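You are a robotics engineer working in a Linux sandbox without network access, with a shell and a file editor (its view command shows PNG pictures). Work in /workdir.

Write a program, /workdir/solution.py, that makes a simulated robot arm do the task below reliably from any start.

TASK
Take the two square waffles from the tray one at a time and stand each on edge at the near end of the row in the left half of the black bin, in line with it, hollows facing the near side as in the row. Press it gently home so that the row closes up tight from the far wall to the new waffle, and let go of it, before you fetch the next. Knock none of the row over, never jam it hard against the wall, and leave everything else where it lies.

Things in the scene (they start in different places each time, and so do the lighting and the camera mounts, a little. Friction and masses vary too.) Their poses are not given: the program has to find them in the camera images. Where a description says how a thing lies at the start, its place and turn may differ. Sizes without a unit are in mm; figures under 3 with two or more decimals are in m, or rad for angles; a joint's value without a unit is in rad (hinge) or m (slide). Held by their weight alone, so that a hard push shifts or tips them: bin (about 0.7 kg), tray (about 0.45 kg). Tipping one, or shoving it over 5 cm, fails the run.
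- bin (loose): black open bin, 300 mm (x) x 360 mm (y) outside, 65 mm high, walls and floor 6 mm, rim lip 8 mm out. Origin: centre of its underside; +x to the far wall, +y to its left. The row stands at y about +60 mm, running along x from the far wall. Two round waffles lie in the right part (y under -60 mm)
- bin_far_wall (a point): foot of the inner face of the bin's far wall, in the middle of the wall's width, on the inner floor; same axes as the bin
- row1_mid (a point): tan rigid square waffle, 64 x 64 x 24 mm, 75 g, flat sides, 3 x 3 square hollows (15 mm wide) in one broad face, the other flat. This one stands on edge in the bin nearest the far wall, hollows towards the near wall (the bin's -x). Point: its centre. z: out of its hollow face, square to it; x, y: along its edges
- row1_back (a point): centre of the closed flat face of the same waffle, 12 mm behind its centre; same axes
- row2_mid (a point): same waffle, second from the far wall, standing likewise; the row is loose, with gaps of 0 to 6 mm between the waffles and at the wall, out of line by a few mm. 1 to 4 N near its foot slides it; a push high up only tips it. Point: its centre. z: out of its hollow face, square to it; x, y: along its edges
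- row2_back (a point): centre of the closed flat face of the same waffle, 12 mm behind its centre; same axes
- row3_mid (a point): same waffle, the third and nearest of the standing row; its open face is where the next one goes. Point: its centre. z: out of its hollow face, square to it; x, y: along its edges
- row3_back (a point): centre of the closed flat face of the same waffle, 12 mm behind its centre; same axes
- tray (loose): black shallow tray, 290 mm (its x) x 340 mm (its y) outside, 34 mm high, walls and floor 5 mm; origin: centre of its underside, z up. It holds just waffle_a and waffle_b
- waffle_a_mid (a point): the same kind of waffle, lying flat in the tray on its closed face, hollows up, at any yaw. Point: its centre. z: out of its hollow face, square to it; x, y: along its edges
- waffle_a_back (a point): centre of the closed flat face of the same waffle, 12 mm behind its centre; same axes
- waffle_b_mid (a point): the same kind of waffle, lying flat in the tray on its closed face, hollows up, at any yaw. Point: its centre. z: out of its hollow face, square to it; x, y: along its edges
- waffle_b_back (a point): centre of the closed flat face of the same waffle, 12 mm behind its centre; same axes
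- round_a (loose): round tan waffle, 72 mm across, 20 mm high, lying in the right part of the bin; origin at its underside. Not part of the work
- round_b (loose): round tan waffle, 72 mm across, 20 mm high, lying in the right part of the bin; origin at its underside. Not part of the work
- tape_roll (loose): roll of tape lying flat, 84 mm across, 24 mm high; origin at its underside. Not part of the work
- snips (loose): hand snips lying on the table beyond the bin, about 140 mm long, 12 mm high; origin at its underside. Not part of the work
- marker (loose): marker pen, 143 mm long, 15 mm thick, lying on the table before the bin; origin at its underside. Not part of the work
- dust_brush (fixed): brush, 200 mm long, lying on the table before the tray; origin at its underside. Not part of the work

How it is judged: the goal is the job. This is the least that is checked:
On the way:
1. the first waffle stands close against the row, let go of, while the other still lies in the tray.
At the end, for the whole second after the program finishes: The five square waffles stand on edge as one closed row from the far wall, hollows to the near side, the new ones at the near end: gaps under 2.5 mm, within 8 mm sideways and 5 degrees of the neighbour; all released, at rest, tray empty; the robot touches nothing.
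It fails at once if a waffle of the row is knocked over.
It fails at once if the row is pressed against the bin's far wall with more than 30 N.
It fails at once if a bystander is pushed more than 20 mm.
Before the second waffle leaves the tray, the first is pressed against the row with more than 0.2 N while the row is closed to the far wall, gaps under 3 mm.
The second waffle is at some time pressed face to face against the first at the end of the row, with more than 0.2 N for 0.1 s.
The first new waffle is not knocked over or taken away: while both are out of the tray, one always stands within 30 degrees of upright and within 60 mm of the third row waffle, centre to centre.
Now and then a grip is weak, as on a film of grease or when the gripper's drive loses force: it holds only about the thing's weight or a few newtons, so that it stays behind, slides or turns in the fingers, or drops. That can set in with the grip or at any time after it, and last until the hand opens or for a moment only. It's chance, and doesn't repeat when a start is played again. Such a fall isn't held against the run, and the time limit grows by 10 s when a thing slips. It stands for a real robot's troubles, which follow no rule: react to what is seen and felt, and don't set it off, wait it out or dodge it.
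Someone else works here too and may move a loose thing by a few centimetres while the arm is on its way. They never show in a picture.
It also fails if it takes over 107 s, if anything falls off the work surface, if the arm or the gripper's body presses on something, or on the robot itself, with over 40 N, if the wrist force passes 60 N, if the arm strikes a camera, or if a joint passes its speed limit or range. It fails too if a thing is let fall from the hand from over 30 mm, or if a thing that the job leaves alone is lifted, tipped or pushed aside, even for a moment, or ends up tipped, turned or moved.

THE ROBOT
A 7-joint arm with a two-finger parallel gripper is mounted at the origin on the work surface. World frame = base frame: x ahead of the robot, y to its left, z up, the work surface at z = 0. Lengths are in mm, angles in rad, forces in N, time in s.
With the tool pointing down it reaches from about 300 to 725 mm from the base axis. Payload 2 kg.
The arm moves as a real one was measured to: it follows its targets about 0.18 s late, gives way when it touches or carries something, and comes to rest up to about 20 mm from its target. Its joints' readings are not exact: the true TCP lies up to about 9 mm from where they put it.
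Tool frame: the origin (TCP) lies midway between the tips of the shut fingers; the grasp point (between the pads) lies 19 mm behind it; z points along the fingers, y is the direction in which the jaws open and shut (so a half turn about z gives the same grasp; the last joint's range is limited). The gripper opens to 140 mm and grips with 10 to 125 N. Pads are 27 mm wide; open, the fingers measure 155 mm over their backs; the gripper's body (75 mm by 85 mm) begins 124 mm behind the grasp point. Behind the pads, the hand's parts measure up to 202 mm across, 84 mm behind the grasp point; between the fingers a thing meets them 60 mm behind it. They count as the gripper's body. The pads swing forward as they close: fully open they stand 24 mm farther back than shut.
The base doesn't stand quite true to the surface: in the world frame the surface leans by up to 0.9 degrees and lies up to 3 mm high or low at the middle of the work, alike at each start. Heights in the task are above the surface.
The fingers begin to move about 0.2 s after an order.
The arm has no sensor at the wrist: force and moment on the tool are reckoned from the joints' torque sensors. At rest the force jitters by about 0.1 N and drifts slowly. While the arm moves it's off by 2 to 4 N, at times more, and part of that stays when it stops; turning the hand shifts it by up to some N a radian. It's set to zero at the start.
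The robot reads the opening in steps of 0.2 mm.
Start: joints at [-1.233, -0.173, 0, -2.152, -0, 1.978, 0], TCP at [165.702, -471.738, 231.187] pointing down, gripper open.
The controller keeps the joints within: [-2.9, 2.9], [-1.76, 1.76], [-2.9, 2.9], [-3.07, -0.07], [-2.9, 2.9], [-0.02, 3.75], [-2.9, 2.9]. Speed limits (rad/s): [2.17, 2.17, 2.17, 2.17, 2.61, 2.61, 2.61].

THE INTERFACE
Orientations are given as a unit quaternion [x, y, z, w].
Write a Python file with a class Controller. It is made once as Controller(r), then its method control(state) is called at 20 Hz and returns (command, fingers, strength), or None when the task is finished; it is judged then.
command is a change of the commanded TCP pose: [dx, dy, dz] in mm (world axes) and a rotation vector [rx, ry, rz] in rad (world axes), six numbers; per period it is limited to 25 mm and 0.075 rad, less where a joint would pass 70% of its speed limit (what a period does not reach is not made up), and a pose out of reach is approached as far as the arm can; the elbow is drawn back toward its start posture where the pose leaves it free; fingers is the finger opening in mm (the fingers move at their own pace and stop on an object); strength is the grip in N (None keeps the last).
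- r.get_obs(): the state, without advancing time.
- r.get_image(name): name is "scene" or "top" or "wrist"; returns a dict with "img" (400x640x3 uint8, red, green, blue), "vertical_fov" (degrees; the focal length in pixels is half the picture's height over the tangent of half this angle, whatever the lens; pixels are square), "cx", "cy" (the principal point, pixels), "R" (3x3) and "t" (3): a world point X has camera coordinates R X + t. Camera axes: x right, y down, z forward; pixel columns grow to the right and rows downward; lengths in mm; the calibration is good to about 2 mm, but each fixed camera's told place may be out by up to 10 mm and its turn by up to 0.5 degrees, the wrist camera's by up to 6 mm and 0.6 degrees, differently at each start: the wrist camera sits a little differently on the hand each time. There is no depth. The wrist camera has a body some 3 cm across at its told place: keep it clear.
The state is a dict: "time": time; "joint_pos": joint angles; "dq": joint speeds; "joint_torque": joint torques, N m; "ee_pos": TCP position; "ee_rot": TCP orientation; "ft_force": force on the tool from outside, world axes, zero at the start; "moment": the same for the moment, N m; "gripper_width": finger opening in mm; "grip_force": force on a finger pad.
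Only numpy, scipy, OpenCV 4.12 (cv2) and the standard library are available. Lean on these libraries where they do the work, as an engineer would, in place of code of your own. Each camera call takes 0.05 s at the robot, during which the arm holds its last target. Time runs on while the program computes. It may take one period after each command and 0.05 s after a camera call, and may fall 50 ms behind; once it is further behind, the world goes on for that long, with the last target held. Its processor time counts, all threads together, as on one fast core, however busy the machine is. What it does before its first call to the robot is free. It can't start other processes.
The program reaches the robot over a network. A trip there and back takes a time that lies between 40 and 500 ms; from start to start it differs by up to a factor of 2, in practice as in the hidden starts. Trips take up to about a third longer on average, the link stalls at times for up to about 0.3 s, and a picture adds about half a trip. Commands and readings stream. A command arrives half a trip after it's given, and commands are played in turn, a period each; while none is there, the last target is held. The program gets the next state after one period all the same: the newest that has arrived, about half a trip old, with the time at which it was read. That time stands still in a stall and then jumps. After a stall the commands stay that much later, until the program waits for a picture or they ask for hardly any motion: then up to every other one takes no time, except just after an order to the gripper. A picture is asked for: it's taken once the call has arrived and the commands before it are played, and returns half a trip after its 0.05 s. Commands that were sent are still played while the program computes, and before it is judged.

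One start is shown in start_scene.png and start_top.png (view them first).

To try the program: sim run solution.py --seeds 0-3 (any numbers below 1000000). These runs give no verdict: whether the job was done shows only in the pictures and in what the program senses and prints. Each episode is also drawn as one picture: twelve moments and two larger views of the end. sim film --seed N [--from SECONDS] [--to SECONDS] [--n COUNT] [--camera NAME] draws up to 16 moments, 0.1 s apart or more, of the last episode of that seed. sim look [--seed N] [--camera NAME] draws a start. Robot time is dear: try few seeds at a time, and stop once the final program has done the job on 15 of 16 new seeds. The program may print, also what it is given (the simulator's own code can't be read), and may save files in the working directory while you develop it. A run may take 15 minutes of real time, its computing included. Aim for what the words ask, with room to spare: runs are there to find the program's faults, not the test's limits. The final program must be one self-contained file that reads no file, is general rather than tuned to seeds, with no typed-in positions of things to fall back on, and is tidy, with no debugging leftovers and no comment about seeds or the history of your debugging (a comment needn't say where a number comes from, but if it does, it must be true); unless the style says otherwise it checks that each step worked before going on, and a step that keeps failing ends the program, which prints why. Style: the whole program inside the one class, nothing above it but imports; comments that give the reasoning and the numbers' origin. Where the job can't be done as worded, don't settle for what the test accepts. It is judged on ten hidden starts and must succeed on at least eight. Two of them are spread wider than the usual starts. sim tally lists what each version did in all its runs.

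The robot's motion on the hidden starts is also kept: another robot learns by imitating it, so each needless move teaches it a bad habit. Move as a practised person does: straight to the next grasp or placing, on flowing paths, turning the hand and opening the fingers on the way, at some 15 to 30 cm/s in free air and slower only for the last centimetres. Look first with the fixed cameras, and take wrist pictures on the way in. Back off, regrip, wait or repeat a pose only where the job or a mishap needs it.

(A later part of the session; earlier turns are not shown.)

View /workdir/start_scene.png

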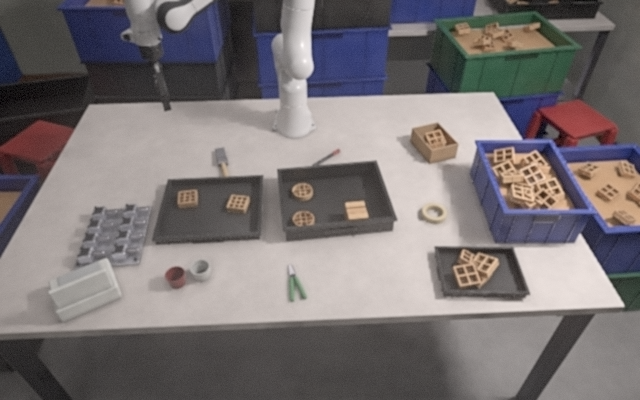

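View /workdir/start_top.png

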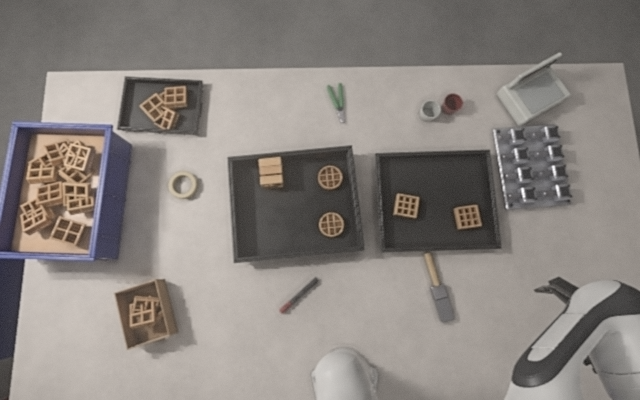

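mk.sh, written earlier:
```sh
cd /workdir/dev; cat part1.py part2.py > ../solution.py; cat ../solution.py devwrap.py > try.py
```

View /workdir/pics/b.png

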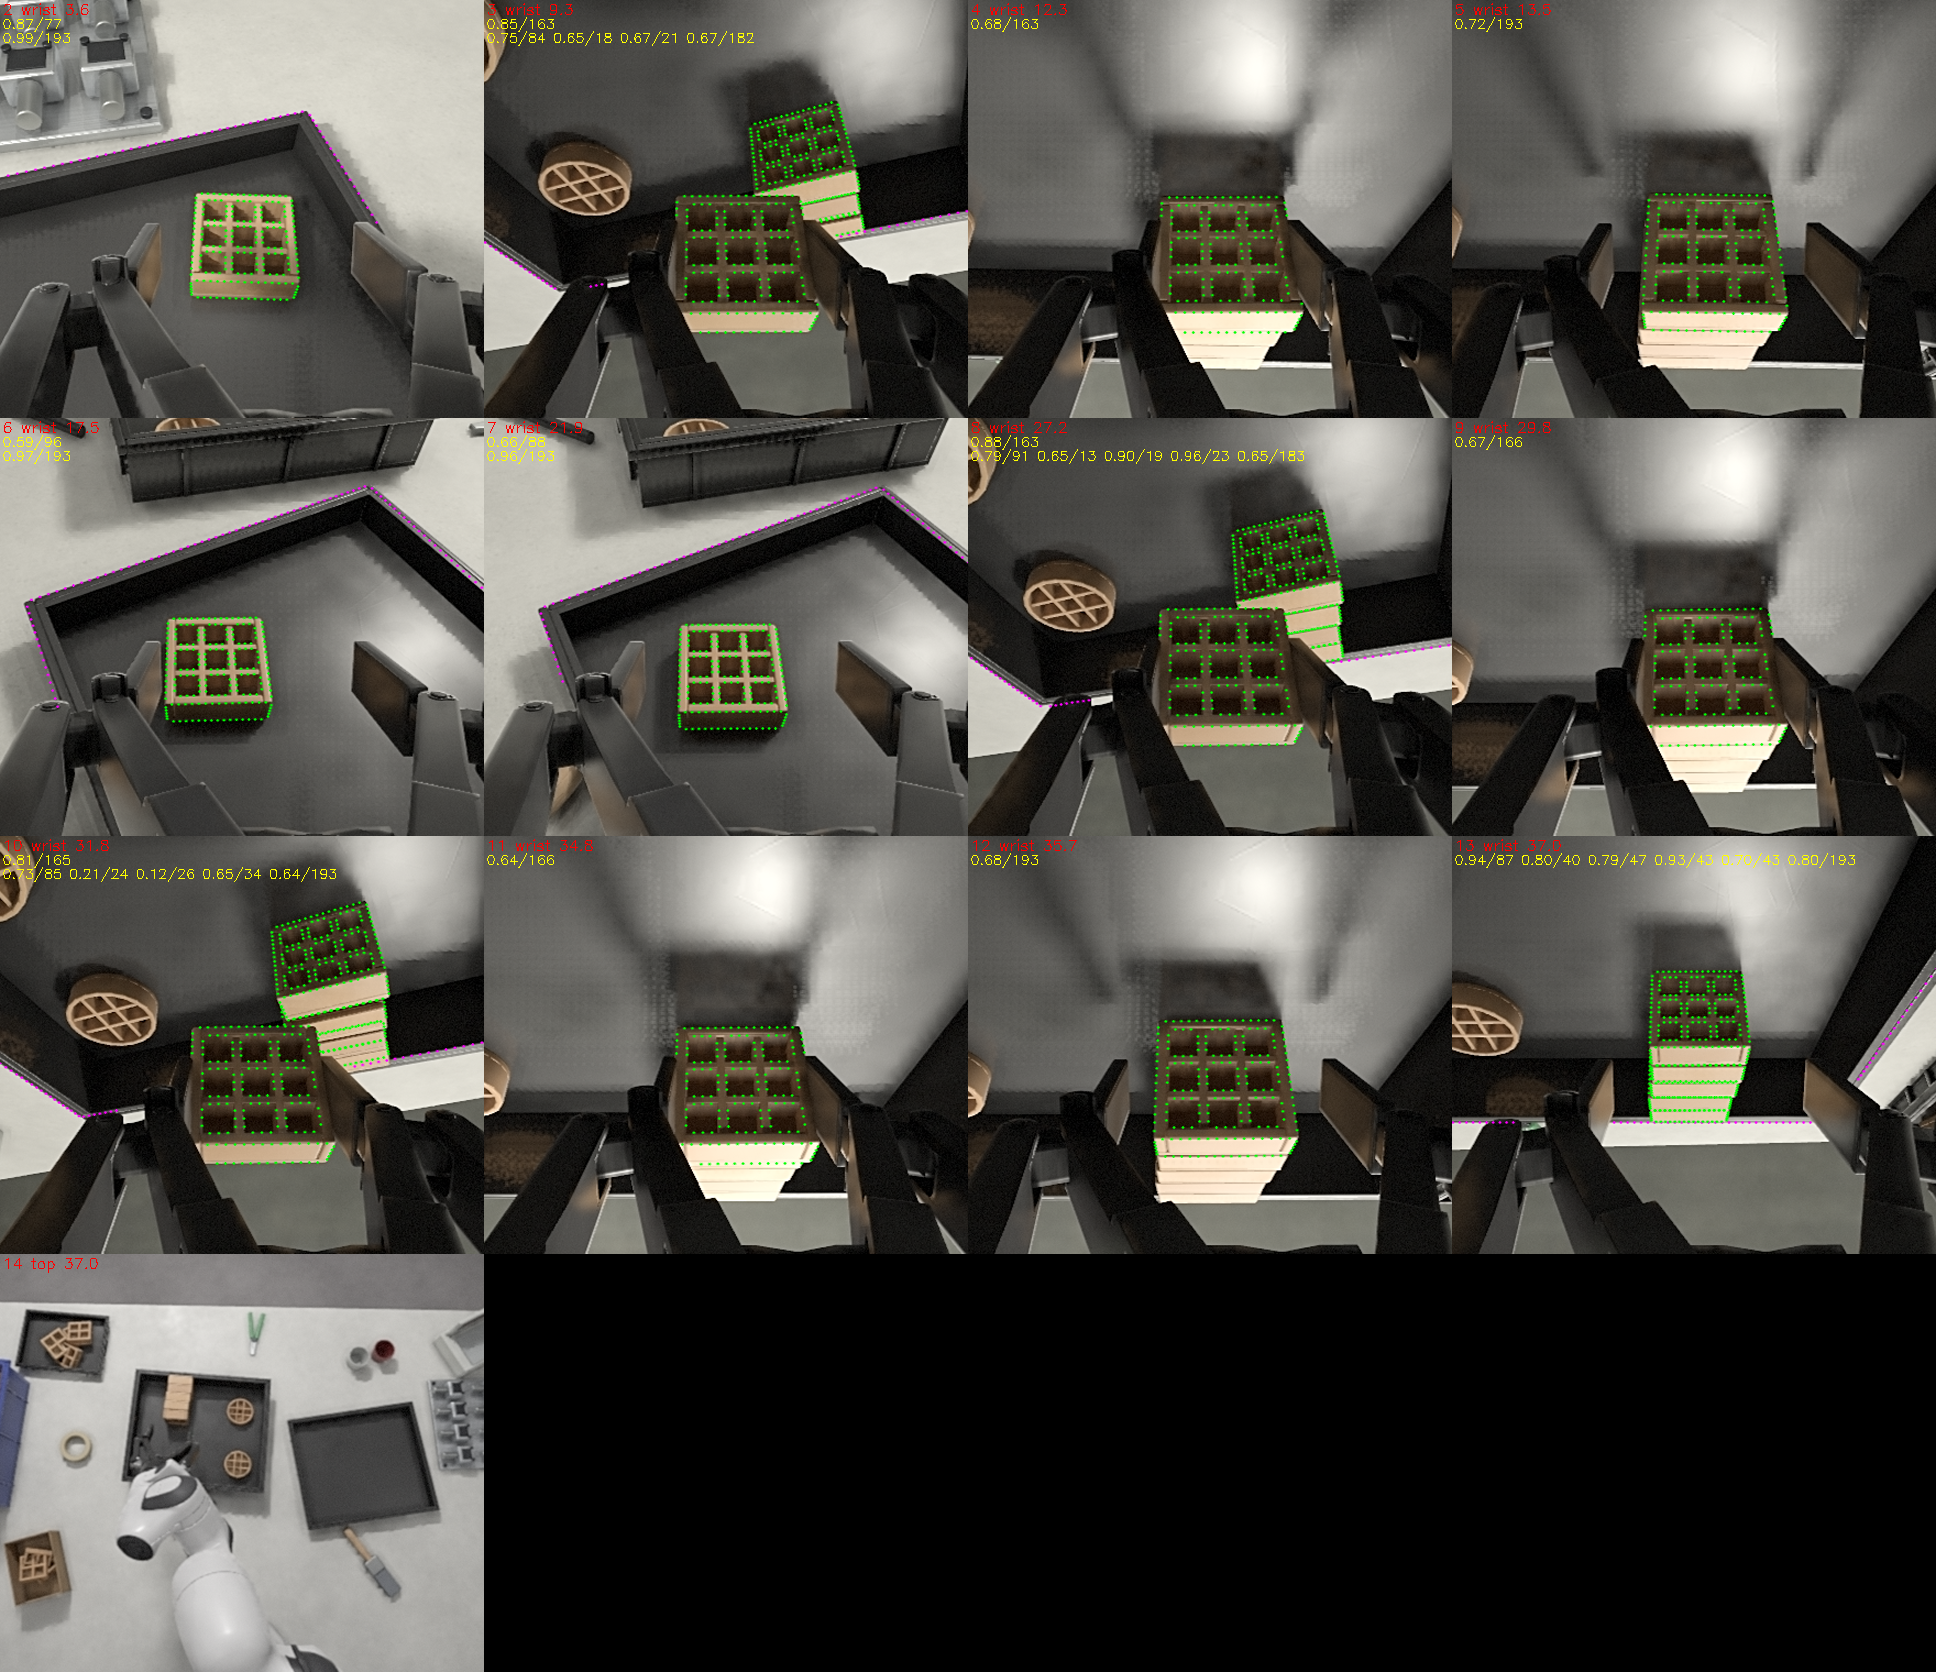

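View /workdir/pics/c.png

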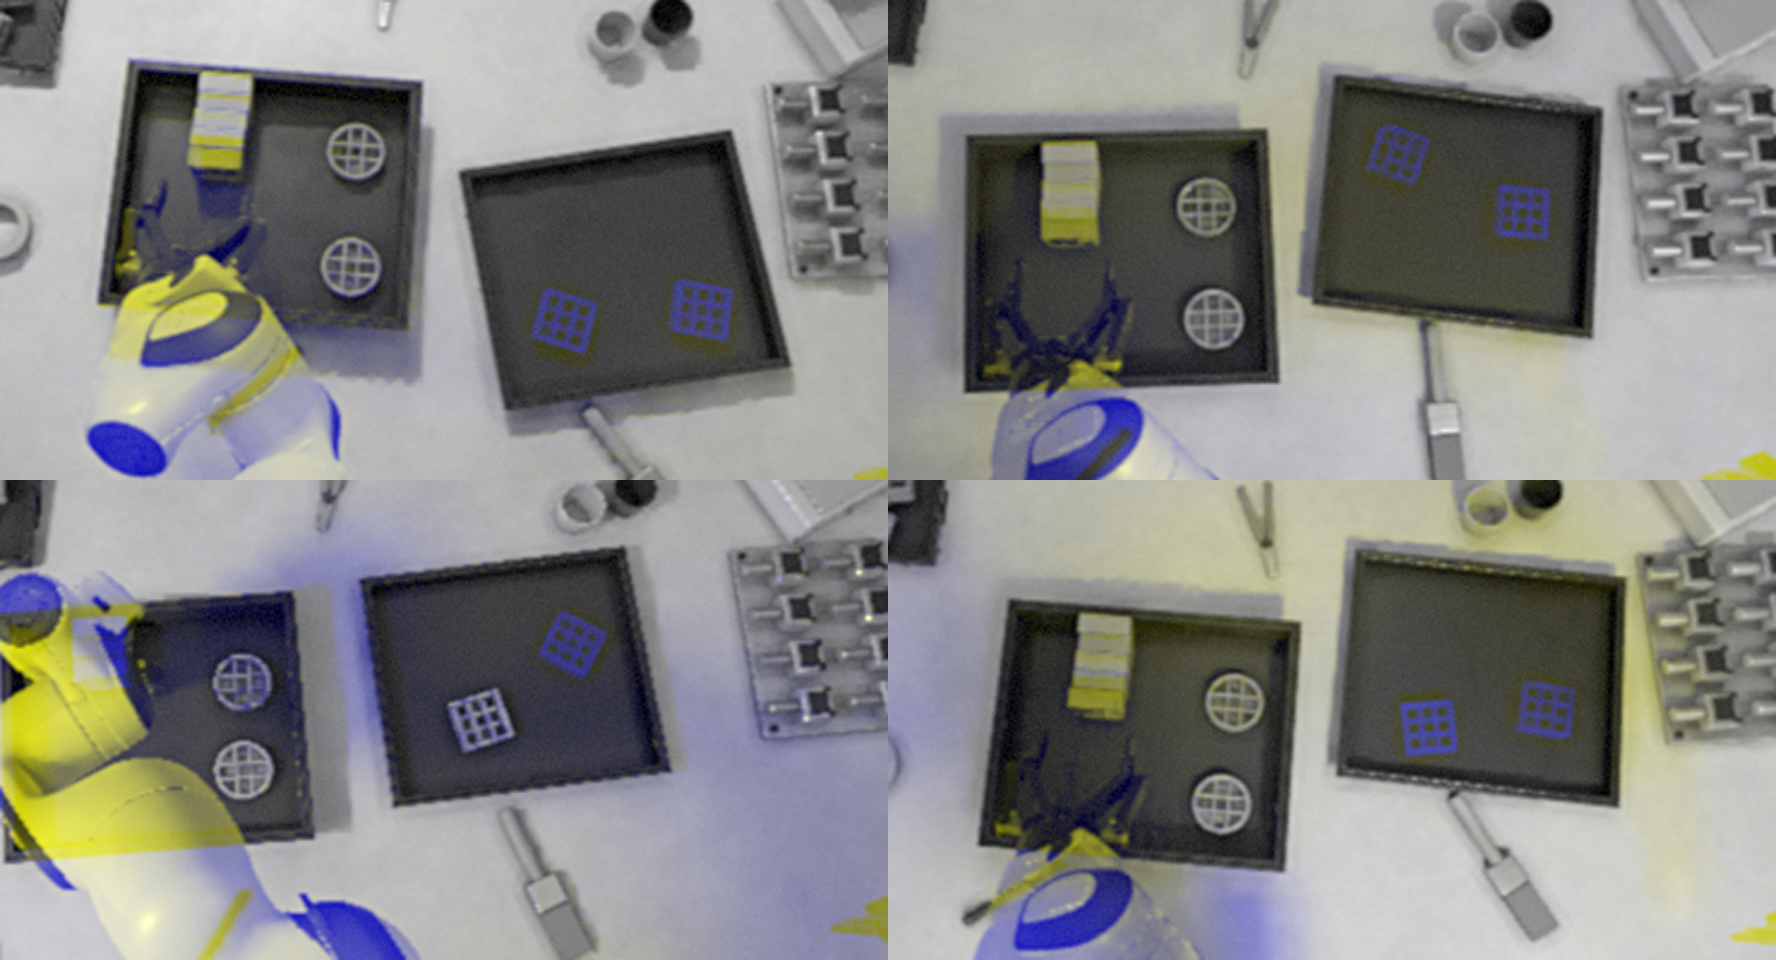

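```bash
cd /workdir/dev; cat -n part1.py
```

```bash
cd /workdir/dev; sed -n 1,380p part2.py | cat -n
```

```bash
cd /workdir/dev; cat -n part2.py | sed -n 381,900p; cat devwrap.py mk.sh ed.py cal.py
```

```text
     1	from collections import deque
     2	from itertools import product
     3	from types import SimpleNamespace
     4	
     5	import cv2
     6	import numpy as np
     7	from scipy.interpolate import BPoly
     8	from scipy.ndimage import maximum_filter1d
     9	from scipy.spatial.transform import Rotation
    10	
    11	
    12	class Controller:
    13	    """Stands the tray's two waffles on edge at the end of the row in the bin.
    14	
    15	    A waffle has to be turned by a quarter. The hand does that without a regrip: it grips
    16	    two sides while leaning about 48 degrees one way, and sets the waffle down leaning about
    17	    42 degrees the other way. The top camera gives the plan. The wrist camera then measures
    18	    waffle, row and bin against the fingers, which takes out the errors of the fixed camera
    19	    and of the joint readings. Poses are 4x4 matrices; mm, rad, N and s throughout.
    20	    """
    21	
    22	    class Mishap(Exception):
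    23	        """A step went wrong in a way that another try may put right."""
    24	
    25	    class GiveUp(Exception):
    26	        """The job cannot go on."""
    27	
    28	    DT = 0.05
    29	    UP = np.array([0.0, 0.0, 1.0])
    30	
    31	    # The things, from the task's description. A waffle's frame has z out of its hollows.
    32	    WAFFLE = np.array([32.0, 32.0, 12.0])
    33	    WEIGHT = 0.74
    34	    ROUND = np.array([36.0, 36.0, 10.0])
    35	    BIN = SimpleNamespace(x=150, y=180, height=65, wall=6, lip=8)
    36	    TRAY = SimpleNamespace(x=145, y=170, height=34, wall=5, lip=5)  # lip: measured in pictures
    37	    ROW_Y, ROW_COUNT = 60.0, 3
    38	    # A waffle of the row in the bin's axes: its x points up, its hollows to the near side.
    39	    STANDING = np.array([[0, 0, -1, 0], [0, 1, 0, 0], [1, 0, 0, 0], [0, 0, 0, 1.0]])
    40	
    41	    # The arm: the Franka Panda's link table (a, d, sin alpha). With the TCP 350.87 mm from
    42	    # the last joint it reproduces the reported poses.
    43	    LINKS = ((0, 333, 0), (0, 0, -1), (0, 316, 1), (82.5, 0, 1), (-82.5, 384, -1), (0, 0, 1),
    44	             (88, 0, 1))
    45	    TCP_LENGTH, FLANGE_LENGTH = 350.87, 107.0
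    46	    Q_START = np.array([-1.233, -0.173, 0, -2.152, 0, 1.978, 0])
    47	    Q_LOW = np.array([-2.9, -1.76, -2.9, -3.07, -2.9, -0.02, -2.9])
    48	    Q_HIGH = np.array([2.9, 1.76, 2.9, -0.07, 2.9, 3.75, 2.9])
    49	    Q_SPEED = np.array([2.17, 2.17, 2.17, 2.17, 2.61, 2.61, 2.61])
    50	    # How the arm follows its target, fitted to logged free motion (about 1 mm and 0.2 degrees
    51	    # rms), in SI units: the pull toward the start posture per period; spring, damper and inertia
    52	    # at the joints and at the flange; dry friction; and a constant torque that makes it sag.
    53	    POSTURE_PULL = 0.03 * np.array([0, 1, 1, 1, 1, 1, 0])
    54	    AT_JOINTS = np.array([[40, 30, 50, 25, 35, 25, 10],
    55	                          [6.0, 6.5, 6.4, 5.2, 3.3, 2.4, 0.9],
    56	                          [0.8, 0.95, 0.58, 0.17, 0.14, 0.13, 0.05]])
    57	    AT_FLANGE = np.repeat([[277, 18.5], [21, 2.4], [3.1, 0]], 3, axis=1)
    58	    FRICTION = np.array([0.45, 0.93, 0.83, 0.76, 0.63, 0.82, 0.5])
    59	    SAG = np.array([0.15, -1.3, -0.14, 0.45, 0.05, -0.29, 0.15])
    60	    TO_SI = np.repeat([1e-3, 1.0], 3)
    61	    TO_MM = np.repeat([1.0, 200.0], 3)  # weighs a turn by what it does 200 mm away
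    62	
    63	    OPEN = 94.0  # 15 mm to spare on each side of a waffle
    64	    GRIP = 60.0  # N; the waffle is rigid, and must not swivel under the push
    65	    TRIES = 5  # per waffle; about what the time limit has room for
    66	
    67	    def __init__(self, r):
    68	        cv2.setNumThreads(1)
    69	        self.waffle_edges = self.make_waffle_edges()
    70	        self.robot = r
    71	        self.state = None
    72	        self.fingers = 140.0
    73	        self.holding = False
    74	        self.held = None  # the waffle's pose in the tool frame
    75	
    76	        self.q_target = self.Q_START.copy()
    77	        self.q_model = self.Q_START.copy()
    78	        self.dq_model = np.zeros(7)
    79	        self.ref = self.kinematics(self.Q_START)[0]
    80	        self.history = deque([self.ref] * 12, maxlen=12)
    81	        self.bias = np.zeros(6)
    82	        self.rub = np.zeros(7)
    83	        self.push = np.zeros(3)
    84	        self.pace = np.zeros(6)
    85	        self.integral = np.zeros(6)
    86	        self.read_at = -1.0
    87	        self.steps = self.job()
    88	
    89	    def control(self, state):
    90	        self.state = state
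    91	        try:
    92	            return next(self.steps), self.fingers, self.GRIP
    93	        except StopIteration:
    94	            return None
    95	        except self.GiveUp as reason:
    96	            print(f"Stopped: {reason}")
    97	            return None
    98	
    99	    # ------------------------------------------------------------------ geometry
   100	
   101	    @staticmethod
   102	    def pose(place=(0, 0, 0), turn=(0, 0, 0)):
   103	        T = np.eye(4)
   104	        T[:3, :3] = cv2.Rodrigues(np.array(turn, float))[0]
   105	        T[:3, 3] = place
   106	        return T
   107	
   108	    @staticmethod
   109	    def difference(A, B):
   110	        """The move from B to A as shift and rotation vector, in world axes."""
   111	        return np.concatenate([A[:3, 3] - B[:3, 3], cv2.Rodrigues(A[:3, :3] @ B[:3, :3].T)[0][:, 0]])
   112	
   113	    @staticmethod
   114	    def moved(T, shift, turn=(0, 0, 0)):
   115	        """T shifted, and turned about its own origin, in world axes."""
   116	        M = T.copy()
   117	        M[:3, :3] = cv2.Rodrigues(np.array(turn, float))[0] @ T[:3, :3]
   118	        M[:3, 3] += shift
   119	        return M
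   120	
   121	    @staticmethod
   122	    def ease(s):
   123	        s = np.clip(s, 0, 1)
   124	        return s * s * (3 - 2 * s)
   125	
   126	    @staticmethod
   127	    def apply(T, points):
   128	        return np.asarray(points) @ T[:3, :3].T + T[:3, 3]
   129	
   130	    @staticmethod
   131	    def between(A, B):
   132	        """B as seen from A."""
   133	        return np.linalg.solve(A, B)
   134	
   135	    def corners(self, box):
   136	        """A box is a pair of its pose and its half sizes."""
   137	        return self.apply(box[0], np.array(list(product((-1, 1), repeat=3))) * box[1])
   138	
   139	    def hand_boxes(self, tool, opening):
   140	        """Pads and finger links. The links are 100 mm long, which gives the stated swing
   141	        of the pads (24 mm at full opening); their other sizes are matched to wrist pictures."""
   142	        y = opening / 2
   143	        back = 99.9 - np.sqrt(100**2 - (y - 4.9)**2)
   144	        boxes = []
   145	        for side in (1, -1):
   146	            boxes.append((self.pose((0, side * (y + 3.75), -back - 33)), (13.5, 3.75, 33)))
   147	            for (y0, z0), (y1, z1), half in (((13, -183), (y + 13, -back - 72), (19.5, 8)),
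   148	                                             ((48, -165), (y + 28, -back - 82), (13.5, 8)),
   149	                                             ((y + 8, -back - 45), (y + 22, -back - 85), (8, 7))):
   150	                lean = np.arctan2(side * (y0 - y1), z1 - z0)
   151	                boxes.append((self.pose((0, side * (y0 + y1) / 2, (z0 + z1) / 2), (lean, 0, 0)),
   152	                              (*half, np.hypot(y1 - y0, z1 - z0) / 2)))
   153	        return [(tool @ T, np.array(half)) for T, half in boxes]
   154	
   155	    def wall_boxes(self, T, shape):
   156	        """The four walls of bin or tray, as thick as wall and lip together."""
   157	        thick, high, out = (shape.wall + shape.lip) / 2, shape.height / 2, shape.lip
   158	        boxes = []
   159	        for side in (1, -1):
   160	            boxes.append((T @ self.pose((side * (shape.x + out - thick), 0, high)),
   161	                          np.array([thick, shape.y + out, high])))
   162	            boxes.append((T @ self.pose((0, side * (shape.y + out - thick), high)),
   163	                          np.array([shape.x + out, thick, high])))
   164	        return boxes
   165	
   166	    def waffle_boxes(self, poses):
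   167	        return [(T, self.WAFFLE) for T in poses]
   168	
   169	    def inside(self, T, shape, point):
   170	        x, y, _ = self.apply(np.linalg.inv(T), point)
   171	        return abs(x) < shape.x and abs(y) < shape.y
   172	
   173	    # ------------------------------------------------------------------ the arm
   174	
   175	    def kinematics(self, q):
   176	        """The TCP's pose, and the Jacobians (SI units) at the TCP and at the flange."""
   177	        T = np.eye(4)
   178	        axes, origins = np.empty((7, 3)), np.empty((7, 3))
   179	        for j, ((a, d, sa), c, s) in enumerate(zip(self.LINKS, np.cos(q), np.sin(q))):
   180	            ca = 1 - abs(sa)
   181	            T = T @ np.array([[c, -s, 0, a], [s * ca, c * ca, -sa, -sa * d],
   182	                              [s * sa, c * sa, ca, ca * d], [0, 0, 0, 1]])
   183	            axes[j], origins[j] = T[:3, 2], T[:3, 3]
   184	        points = T[:3, 3] + np.outer([self.TCP_LENGTH, self.FLANGE_LENGTH], T[:3, 2])
   185	        levers = np.cross(axes, points[:, None] - origins) / 1000
   186	        T[:3, 3] = points[0]
   187	        return T, np.hstack([levers[0], axes]).T, np.hstack([levers[1], axes]).T
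   188	
   189	    def joints_toward(self, q, goal, pull, rounds, limit=np.inf):
   190	        """Damped least squares toward a pose; the spare freedom is drawn to the start posture."""
   191	        for _ in range(rounds):
   192	            T, J, _ = self.kinematics(q)
   193	            spare = pull * (self.Q_START - q)
   194	            error = self.difference(goal, T) * self.TO_SI - J @ spare
   195	            step = spare + J.T @ np.linalg.solve(J @ J.T + 1e-5 * np.eye(6), error)
   196	            q = np.clip(q + step / max(1, np.abs(step).max() / limit), self.Q_LOW, self.Q_HIGH)
   197	        return q
   198	
   199	    def dynamics(self):
   200	        """The arm model where it stands: TCP pose, Jacobian, the spring, damper and inertia
   201	        matrices, and the steady torque that sag, the waffle's weight and the push ask for."""
   202	        T, J, flange = self.kinematics(self.q_model)
   203	        matrices = [np.diag(joints) + flange.T * tip @ flange
   204	                    for joints, tip in zip(self.AT_JOINTS, self.AT_FLANGE)]
   205	        force = self.push + self.holding * self.WEIGHT * self.UP
   206	        return T, J, *matrices, self.SAG + force @ J[:3]
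   207	
   208	    def advance_model(self):
   209	        """One period of the arm model: implicit steps, dry friction by Gauss-Seidel sweeps."""
   210	        h = self.DT / 2
   211	        _, _, spring, damper, inertia, load = self.dynamics()
   212	        drag = damper + inertia / h + h * spring
   213	        v = self.dq_model
   214	        for _ in range(2):
   215	            torque = spring @ (self.q_target - self.q_model) - load + inertia @ v / h
   216	            for j in list(range(7)) * 6:
   217	                free = torque[j] - drag[j] @ v + drag[j, j] * v[j]
   218	                v[j] = (free - min(max(free, -self.FRICTION[j]), self.FRICTION[j])) / drag[j, j]
   219	            self.q_model = self.q_model + h * v
   220	        self.history.append(self.kinematics(self.q_model)[0])
   221	
   222	    def measured(self):
   223	        return self.pose(self.state["ee_pos"], Rotation.from_quat(self.state["ee_rot"]).as_rotvec())
   224	
   225	    def update_bias(self):
   226	        """Track how far the real arm lies from the model.
   227	
   228	        A reading is 4 to 12 periods behind the commands, so it is compared with the model pose
   229	        of that span that it fits best. At speed, timing swamps the comparison and it counts less.
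   230	        During a push it rests, so that the arm stays soft and does not wind up against the row.
   231	        """
   232	        if self.state["time"] <= self.read_at or self.push.any():
   233	            return
   234	        self.read_at = self.state["time"]
   235	        now, past = self.measured(), list(self.history)
   236	        misses = np.array([self.difference(now, T) for T in past[:-3]]) - self.bias
   237	        miss = misses[np.argmin(np.linalg.norm(misses * self.TO_MM, axis=1))]
   238	        speed = np.linalg.norm(self.difference(past[-4], past[-8]) * self.TO_MM) / (4 * self.DT)
   239	        self.bias += 0.25 / (1 + (speed / 60)**2) * miss
   240	
   241	    def servo(self, ref):
   242	        """The command that keeps the arm on ref.
   243	
   244	        Friction leaves the arm up to 10 mm and 4 degrees short, and the link is too slow for a
   245	        stiff loop round the real arm. So the loop is closed round the model, which has no
   246	        delay, and the real arm only feeds the slow bias (a Smith predictor). The target is put
   247	        where the springs give the torque that the wanted joint speeds take.
   248	        """
   249	        self.update_bias()
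   250	        T, J, spring, damper, inertia, load = self.dynamics()
   251	        inverse = J.T @ np.linalg.inv(J @ J.T + 3e-4 * np.eye(6))
   252	        error = self.difference(self.ref, T) - self.bias
   253	        error -= np.clip(error, -0.2 / self.TO_MM, 0.2 / self.TO_MM)  # no hunting at rest
   254	        self.pace = self.difference(ref, self.ref)
   255	        twist = (self.pace / self.DT + 8 * error) * self.TO_SI
   256	        self.integral = 0.97 * self.integral + 0.3 * np.clip(error, -2 / self.TO_MM, 2 / self.TO_MM)
   257	        speeds = self.dq_model + inverse @ (twist - J @ self.dq_model)
   258	        self.rub = (self.rub + np.tanh(speeds / 0.02) * self.FRICTION) / 2
   259	        torque = inertia @ (speeds - self.dq_model) / 0.08 + damper @ speeds + self.rub + load
   260	        wanted = self.q_model + np.linalg.solve(spring, torque)
   261	        self.ref = ref
   262	
   263	        target = self.kinematics(self.q_target)[0]
   264	        command = self.difference(self.kinematics(wanted)[0], target) + self.integral
   265	        command /= max(1, np.linalg.norm(command[:3]) / 24, np.linalg.norm(command[3:]) / 0.073)
   266	        goal = self.moved(target, command[:3], command[3:])
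   267	        q = self.joints_toward(self.q_target, goal, self.POSTURE_PULL, 1)
   268	        step = self.joints_toward(q, goal, 0, 2) - self.q_target
   269	        # Stay under the robot's own cap of 70 % joint speed, so that no command is cut short.
   270	        step /= max(1, np.max(np.abs(step) / (0.66 * self.Q_SPEED * self.DT)))
   271	        self.q_target = self.q_target + step
   272	        self.advance_model()
   273	        return self.difference(self.kinematics(self.q_target)[0], target)
   274	
   275	    def follow(self, poses, bump=10.0):
< truncated lines 276-419 >
...fle_part(self, T, sigma, **options):
   420	        return self.part(T, self.waffle_edges, sigma, is_waffle=True, **options)
   421	
   422	    def rim_part(self, T, shape, sigma):
   423	        """The lip's edge is rounded: against the waffles in the same pictures, its outline
   424	        measures 2 mm farther in and 0.7 mm lower than the stated size."""
   425	        half = np.array([shape.x + shape.lip - 2, shape.y + shape.lip - 2, 1.5])
   426	        return self.part(T, self.box_edges(half, 6, (0, 0, shape.height - 2.2)), sigma)
   427	
   428	    def visible_edges(self, pic, part, boxes, detail):
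   429	        """The part's edge samples that are in view: points, directions, and the way out of the
   430	        part or into its hollow. Without detail it is the outline only."""
   431	        point, along, n1, n2, outward = part.edges.transpose(1, 0, 2)
   432	        sight = self.apply(np.linalg.inv(part.T), pic.camera[:3, 3]) - point
   433	        sight /= np.linalg.norm(sight, axis=1, keepdims=True)
   434	        f1, f2 = (sight * n1).sum(1), (sight * n2).sum(1)
   435	        keep = (f1 > 0) != (f2 > 0)
   436	        if detail and part.is_waffle:
   437	            keep |= np.minimum(f1, f2) > 0.25
   438	        keep[keep] = ~self.hidden(pic, self.apply(part.T, point[keep]), boxes)
   439	        return point[keep], along[keep], outward[keep]
   440	
   441	    def draw_edges(self, pic, T, edges):
   442	        """Edge samples at pose T: world points, pixels, outward normals in the picture, and the
   443	        pixels by which each moves along its normal per mm along the world's axes."""
   444	        points, along, outward = self.apply(T, edges[0]), edges[1] @ T[:3, :3].T, edges[2] @ T[:3, :3].T
   445	        pixels = self.project(pic, points)
   446	        flow = (self.project(pic, points[:, None] + 0.01 * np.eye(3)) - pixels[:, None]) / 0.01
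   447	        normals = np.einsum("ni,nij->nj", along, flow)[:, ::-1] * [1, -1]
   448	        normals /= np.linalg.norm(normals, axis=1, keepdims=True) + 1e-12
   449	        normals[np.einsum("ni,nij,nj->n", outward, flow, normals) < 0] *= -1
   450	        return points, pixels, normals, np.einsum("nij,nj->ni", flow, normals)
   451	
   452	    def align(self, pic, T, screens):
   453	        """The shift, of up to 8 pixels across and 18 mm in depth, that lays most of a waffle's
   454	        edges on steps of brightness. Trying them all avoids the false fits one rib's width off."""
   455	        edges = self.visible_edges(pic, self.waffle_part(T, 0), [*pic.screens, *screens], True)
   456	        if len(edges[0]) < 12:
   457	            return np.zeros(3)
   458	        level = 0.1 * cv2.blur(pic.bright, (7, 7)) + 6
   459	        gradient = np.dstack(np.gradient(pic.bright)[::-1]) / level[..., None]
   460	        grid = np.array(list(product(range(-8, 9), repeat=2)))
   461	        sight = T[:3, 3] - pic.camera[:3, 3]
   462	        depth = sight @ pic.camera[:3, 2]
   463	        tries = []
   464	        for farther in np.arange(-18, 19, 3):
   465	            shift = sight * farther / depth
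   466	            _, pixels, normals, _ = self.draw_edges(pic, self.moved(T, shift), edges)
   467	            found = cv2.remap(gradient, np.float32(pixels + grid[:, None]), None, cv2.INTER_LINEAR)
   468	            rise = (found * normals).sum(2)
   469	            scores = np.tanh(np.maximum(-rise, 0.5 * rise)).mean(1)
   470	            across = pic.camera[:3, :2] @ grid[scores.argmax()] * (depth + farther) / pic.focal
   471	            tries.append((scores.max(), shift + across))
   472	        return max(tries, key=lambda found: found[0])[1]
   473	
   474	    def find_edges(self, pic, pixels, normals, is_waffle, reach):
   475	        """The strongest step within reach along each normal, to a fraction of a pixel, and how
   476	        clear it is, from 0 to 1. From afar, a waffle's outline is where the tan ends. Close by,
   477	        its edges are steps of brightness either way, as the lamps decide which side is lit."""
   478	        steps = np.arange(-reach - 1, reach + 1.1, 0.5)
   479	        probes = np.float32(pixels[:, None] + steps[:, None] * normals[:, None])
   480	        by_colour = is_waffle and reach > 3
   481	        profile = cv2.remap(pic.tan if by_colour else pic.bright, probes, None, cv2.INTER_CUBIC,
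   482	                            borderMode=cv2.BORDER_REPLICATE)
   483	        rise = profile[:, 2:] - profile[:, :-2]
   484	        if by_colour:
   485	            rise *= -7
   486	        else:
   487	            rise /= 0.1 * profile.mean(1, keepdims=True) + 6
   488	            if is_waffle:
   489	                rise = np.maximum(-rise, 0.5 * rise)
   490	            else:  # only where the bright table lies beyond, not on the ridges of a rim
   491	                beyond = maximum_filter1d(profile, 5, origin=-2)[:, 2:]
   492	                rise *= np.clip(5 * beyond / pic.table - 2, 0, 1)
   493	        best = 1 + np.argmax(rise[:, 1:-1] / (1 + 0.5 * (steps[2:-2] / reach)**2), axis=1)
   494	        left, peak, right = (rise[np.arange(len(best)), best + k] for k in (-1, 0, 1))
   495	        fraction = np.clip((right - left) / np.maximum(2 * peak - left - right, 1e-4), -2, 2)
   496	        return steps[best + 1] + 0.25 * fraction, np.clip(peak - 0.1, 0, 1)
   497	
   498	    def fit(self, pic, parts, reaches, screens=()):
   499	        """Fit the parts' edges to the picture by reweighted Gauss-Newton. The first part carries
   500	        the others. reaches gives the search range in pixels for each round; the ribs, which are
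   501	        easily mistaken for each other, only join in from 3 down. Each part gets a score, the
   502	        share of its visible edge that was found where the fit puts it."""
   503	        start = [part.T for part in parts]
   504	        x = np.zeros((len(parts), 6))
   505	        prior = np.concatenate([part.sigma for part in parts])**-2.0
   506	        edges = {}
   507	        for wide in reaches:
   508	            rows = []
   509	            for k, part in enumerate(parts):
   510	                reach = min(wide, part.reach)
   511	                if (k, reach <= 3) not in edges:
   512	                    others = self.waffle_boxes(p.T for p in parts if p is not part and p.is_waffle)
   513	                    edges[k, reach <= 3] = self.visible_edges(
   514	                        pic, part, [*pic.screens, *screens, *others], reach <= 3)
   515	                points, pixels, normals, slope = self.draw_edges(pic, part.T, edges[k, reach <= 3])
   516	                seen = ((pixels > reach) & (pixels < pic.size - 1 - reach)).all(1)
   517	                part.seen = seen.sum()
   518	                if part.seen:
   519	                    miss, clarity = self.find_edges(pic, pixels[seen], normals[seen], part.is_waffle, reach)
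   520	                    J = np.zeros((part.seen, len(parts), 6))
   521	                    for j in {0, k}:
   522	                        turn = np.cross(points[seen] - parts[j].T[:3, 3], slope[seen])
   523	                        J[:, j] = np.hstack([slope[seen] @ parts[j].axes, turn @ parts[j].axes])
   524	                    rows.append((J.reshape(part.seen, -1), miss, clarity,
   525	                                 np.full(part.seen, reach), np.full(part.seen, k)))
   526	            if not rows:
   527	                return
   528	            J, miss, clarity, reach, owner = (np.concatenate(column) for column in zip(*rows))
   529	            step = np.zeros(x.size)
   530	            for _ in range(3):
   531	                weight = clarity / (0.3 * reach)**2 / (1 + ((miss - J @ step) / (0.4 * reach))**2)**2
   532	                step = np.linalg.solve(J.T * weight @ J + np.diag(prior),
   533	                                       J.T @ (weight * miss) - prior * x.ravel())
   534	            x += step.reshape(x.shape)
   535	            own = [self.moved(T, p.axes @ d[:3], p.axes @ d[3:]) for T, p, d in zip(start, parts, x)]
   536	            good = (np.abs(miss - J @ step) < 1) & (clarity > 0.15)
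   537	            for k, part in enumerate(parts):
   538	                part.T = own[0] @ self.between(start[0], own[k]) if k else own[0]
   539	                part.score = np.sum(good[owner == k]) / max(part.seen, 20)
   540	
   541	    def search(self, pic, guesses, radius, screens=()):
   542	        """Coarse search. A guess is a list of waffle poses; it is drawn as it would look and slid
   543	        over the picture. Returns (correlation, level shift of at most radius mm), one per guess."""
   544	        centre = np.mean([T[:3, 3] for T in guesses[0]], axis=0)
   545	        scale = min(1.0, 0.5 * np.linalg.norm(centre - pic.camera[:3, 3]) / pic.focal)  # 2 mm a pixel
   546	        per_mm = scale * pic.focal / np.linalg.norm(centre - pic.camera[:3, 3])
   547	        half, slide = int((50 + 8 * len(guesses[0])) * per_mm), int(radius * per_mm) + 1
   548	        middle = self.project(pic, centre)
   549	
   550	        def to_patch(points, size):
   551	            return (self.project(pic, points) - middle) * scale + size
   552	
   553	        size = half + slide
   554	        warp = np.c_[scale * np.eye(2), size - scale * middle]
   555	        patch = cv2.warpAffine(cv2.GaussianBlur(pic.tan * (0.6 + pic.bright / 400), (0, 0), 0.4 / scale), warp, (2 * size + 1,) * 2)
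   556	        clear = cv2.warpAffine(np.ones_like(pic.tan), warp, patch.shape)
   557	        for box in [*pic.screens, *screens]:
   558	            self.paint(clear, to_patch(self.corners(box), size), 0)
   559	
   560	        # Normalised correlation over the clear pixels only. OpenCV can mask a template, but here
   561	        # the mask belongs to the picture, so the sums are put together by hand.
   562	        def slid(image, template):
   563	            return cv2.matchTemplate(image * clear, template, cv2.TM_CCORR)
   564	
   565	        window = np.ones((2 * half + 1,) * 2, np.float32)
   566	        count = slid(1, window) + 1
   567	        mean = slid(patch, window) / count
   568	        spread = np.maximum(slid(patch**2, window) - count * mean**2, 0.01 * count)
   569	        cell = np.array(list(product((-7.5, 7.5), (-7.5, 7.5), (12,))))
   570	        results = []
   571	        for poses in guesses:
   572	            template = np.zeros_like(window)
   573	            for T in sorted(poses, key=lambda T: -np.linalg.norm(T[:3, 3] - pic.camera[:3, 3])):
   574	                self.paint(template, to_patch(self.corners((T, self.WAFFLE - 1)), half), 1)
   575	                if T[:3, 2] @ (pic.camera[:3, 3] - T[:3, 3]) > 30:
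   576	                    for offset in product((-19, 0, 19), (-19, 0, 19), (0,)):
   577	                        self.paint(template, to_patch(self.apply(T, cell * [0.85, 0.85, 1] + offset), half), 0.75)
   578	            template = cv2.GaussianBlur(template, (0, 0), 0.8)
   579	            total = slid(1, template)
   580	            own = np.maximum(slid(1, template**2) - total**2 / count, 0.3 * template.var() * template.size)
   581	            match = (slid(patch, template) - total * mean) / np.sqrt(spread * own)
   582	            _, score, _, at = cv2.minMaxLoc(match)
   583	            spot = self.back_project(pic, middle + (np.array(at) - slide) / scale, centre[2])
   584	            results.append((score, spot - centre))
   585	        return results
   586	
   587	    def calibrate_wrist(self):
   588	        """Find where the wrist camera really sits from the open pads, seen against the table."""
   589	        pic = self.picture("wrist")
   590	        tool = self.measured()
   591	        self.told_mount = self.between(tool, pic.camera)
   592	        pads = self.hand_boxes(np.eye(4), self.state["gripper_width"])[:5:4]
   593	        edges = np.concatenate([self.box_edges(half, 1.5, T[:3, 3]) for T, half in pads])
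   594	        edges = edges[edges[:, 0, 2] > -60]  # farther back, the links stand before the pads
   595	        edges[:, 0] = self.apply(np.linalg.inv(self.told_mount), edges[:, 0])
   596	        edges[:, 1:] = edges[:, 1:] @ self.told_mount[:3, :3]
   597	        part = self.part(pic.camera, edges, [3, 3, 3, 0.005, 0.005, 0.005])
   598	        self.fit(pic, [part], (14, 14, 8, 5, 3, 2, 2))
   599	        if part.score < 0.2:
   600	            raise self.GiveUp("the wrist camera does not show the fingers")
   601	        self.mount = self.told_mount @ self.between(part.T, pic.camera)
   602	
   603	    def find_containers(self, pic):
   604	        """Bin and tray in the top picture: dark rectangles of known size on the bright table."""
   605	        cell, reach = 5.0, 800  # mm a pixel of the plan view, and how far out it goes
   606	        xs, ys = np.meshgrid(np.arange(100, reach + 150, cell), np.arange(-reach, reach, cell), indexing="ij")
   607	        grey = pic.bright * (pic.tan < 0.6)  # waffles count as dark
   608	        dark = np.float32(grey < 0.6 * np.percentile(grey, 75))
   609	        maps = []
   610	        for shape in (self.BIN, self.TRAY):
   611	            grid = self.project(pic, np.dstack([xs, ys, np.full_like(xs, shape.height)]))
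   612	            plan = cv2.remap(dark, np.float32(grid), None, cv2.INTER_LINEAR)
   613	            peaks = []
   614	            for yaw in np.radians(np.arange(-30, 31, 3)):
   615	                template = np.zeros((111, 111), np.float32)
   616	                # A dark band inside the rim, a bright band outside it.
   617	                for grow, value in ((15, -1), (0, 1), (-15, 0.1)):
   618	                    half = np.array([shape.y, shape.x, 0]) + shape.lip + grow
   619	                    outline = self.corners((self.pose(turn=(0, 0, -yaw)), half))[:, :2]
   620	                    self.paint(template, outline / cell + 55, value)
   621	                match = cv2.matchTemplate(plan - 0.5, template / np.abs(template).sum(), cv2.TM_CCORR)
   622	                for _ in range(2):
   623	                    _, score, _, (col, row) = cv2.minMaxLoc(match)
   624	                    peaks.append((score, self.pose((xs[row + 55, 0], ys[0, col + 55], 0), (0, 0, yaw))))
   625	                    cv2.circle(match, (col, row), 50, -1, -1)
   626	            maps.append(peaks)
   627	        pairs = [(a + b, A, B) for (a, A), (b, B) in product(*maps)
   628	                 if np.linalg.norm(A[:3, 3] - B[:3, 3]) > 280]
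   629	        found = []
   630	        for T, shape in zip(max(pairs, key=lambda pair: pair[0])[1:], (self.BIN, self.TRAY)):
   631	            part = self.rim_part(T, shape, [10, 10, 0.1, 1e-4, 1e-4, 0.05])
   632	            self.fit(pic, [part], (4, 3, 2))
   633	            if part.score < 0.4:
   634	                raise self.GiveUp("the bin and the tray are not both in view")
   635	            found.append(part.T)
   636	        return found
   637
```

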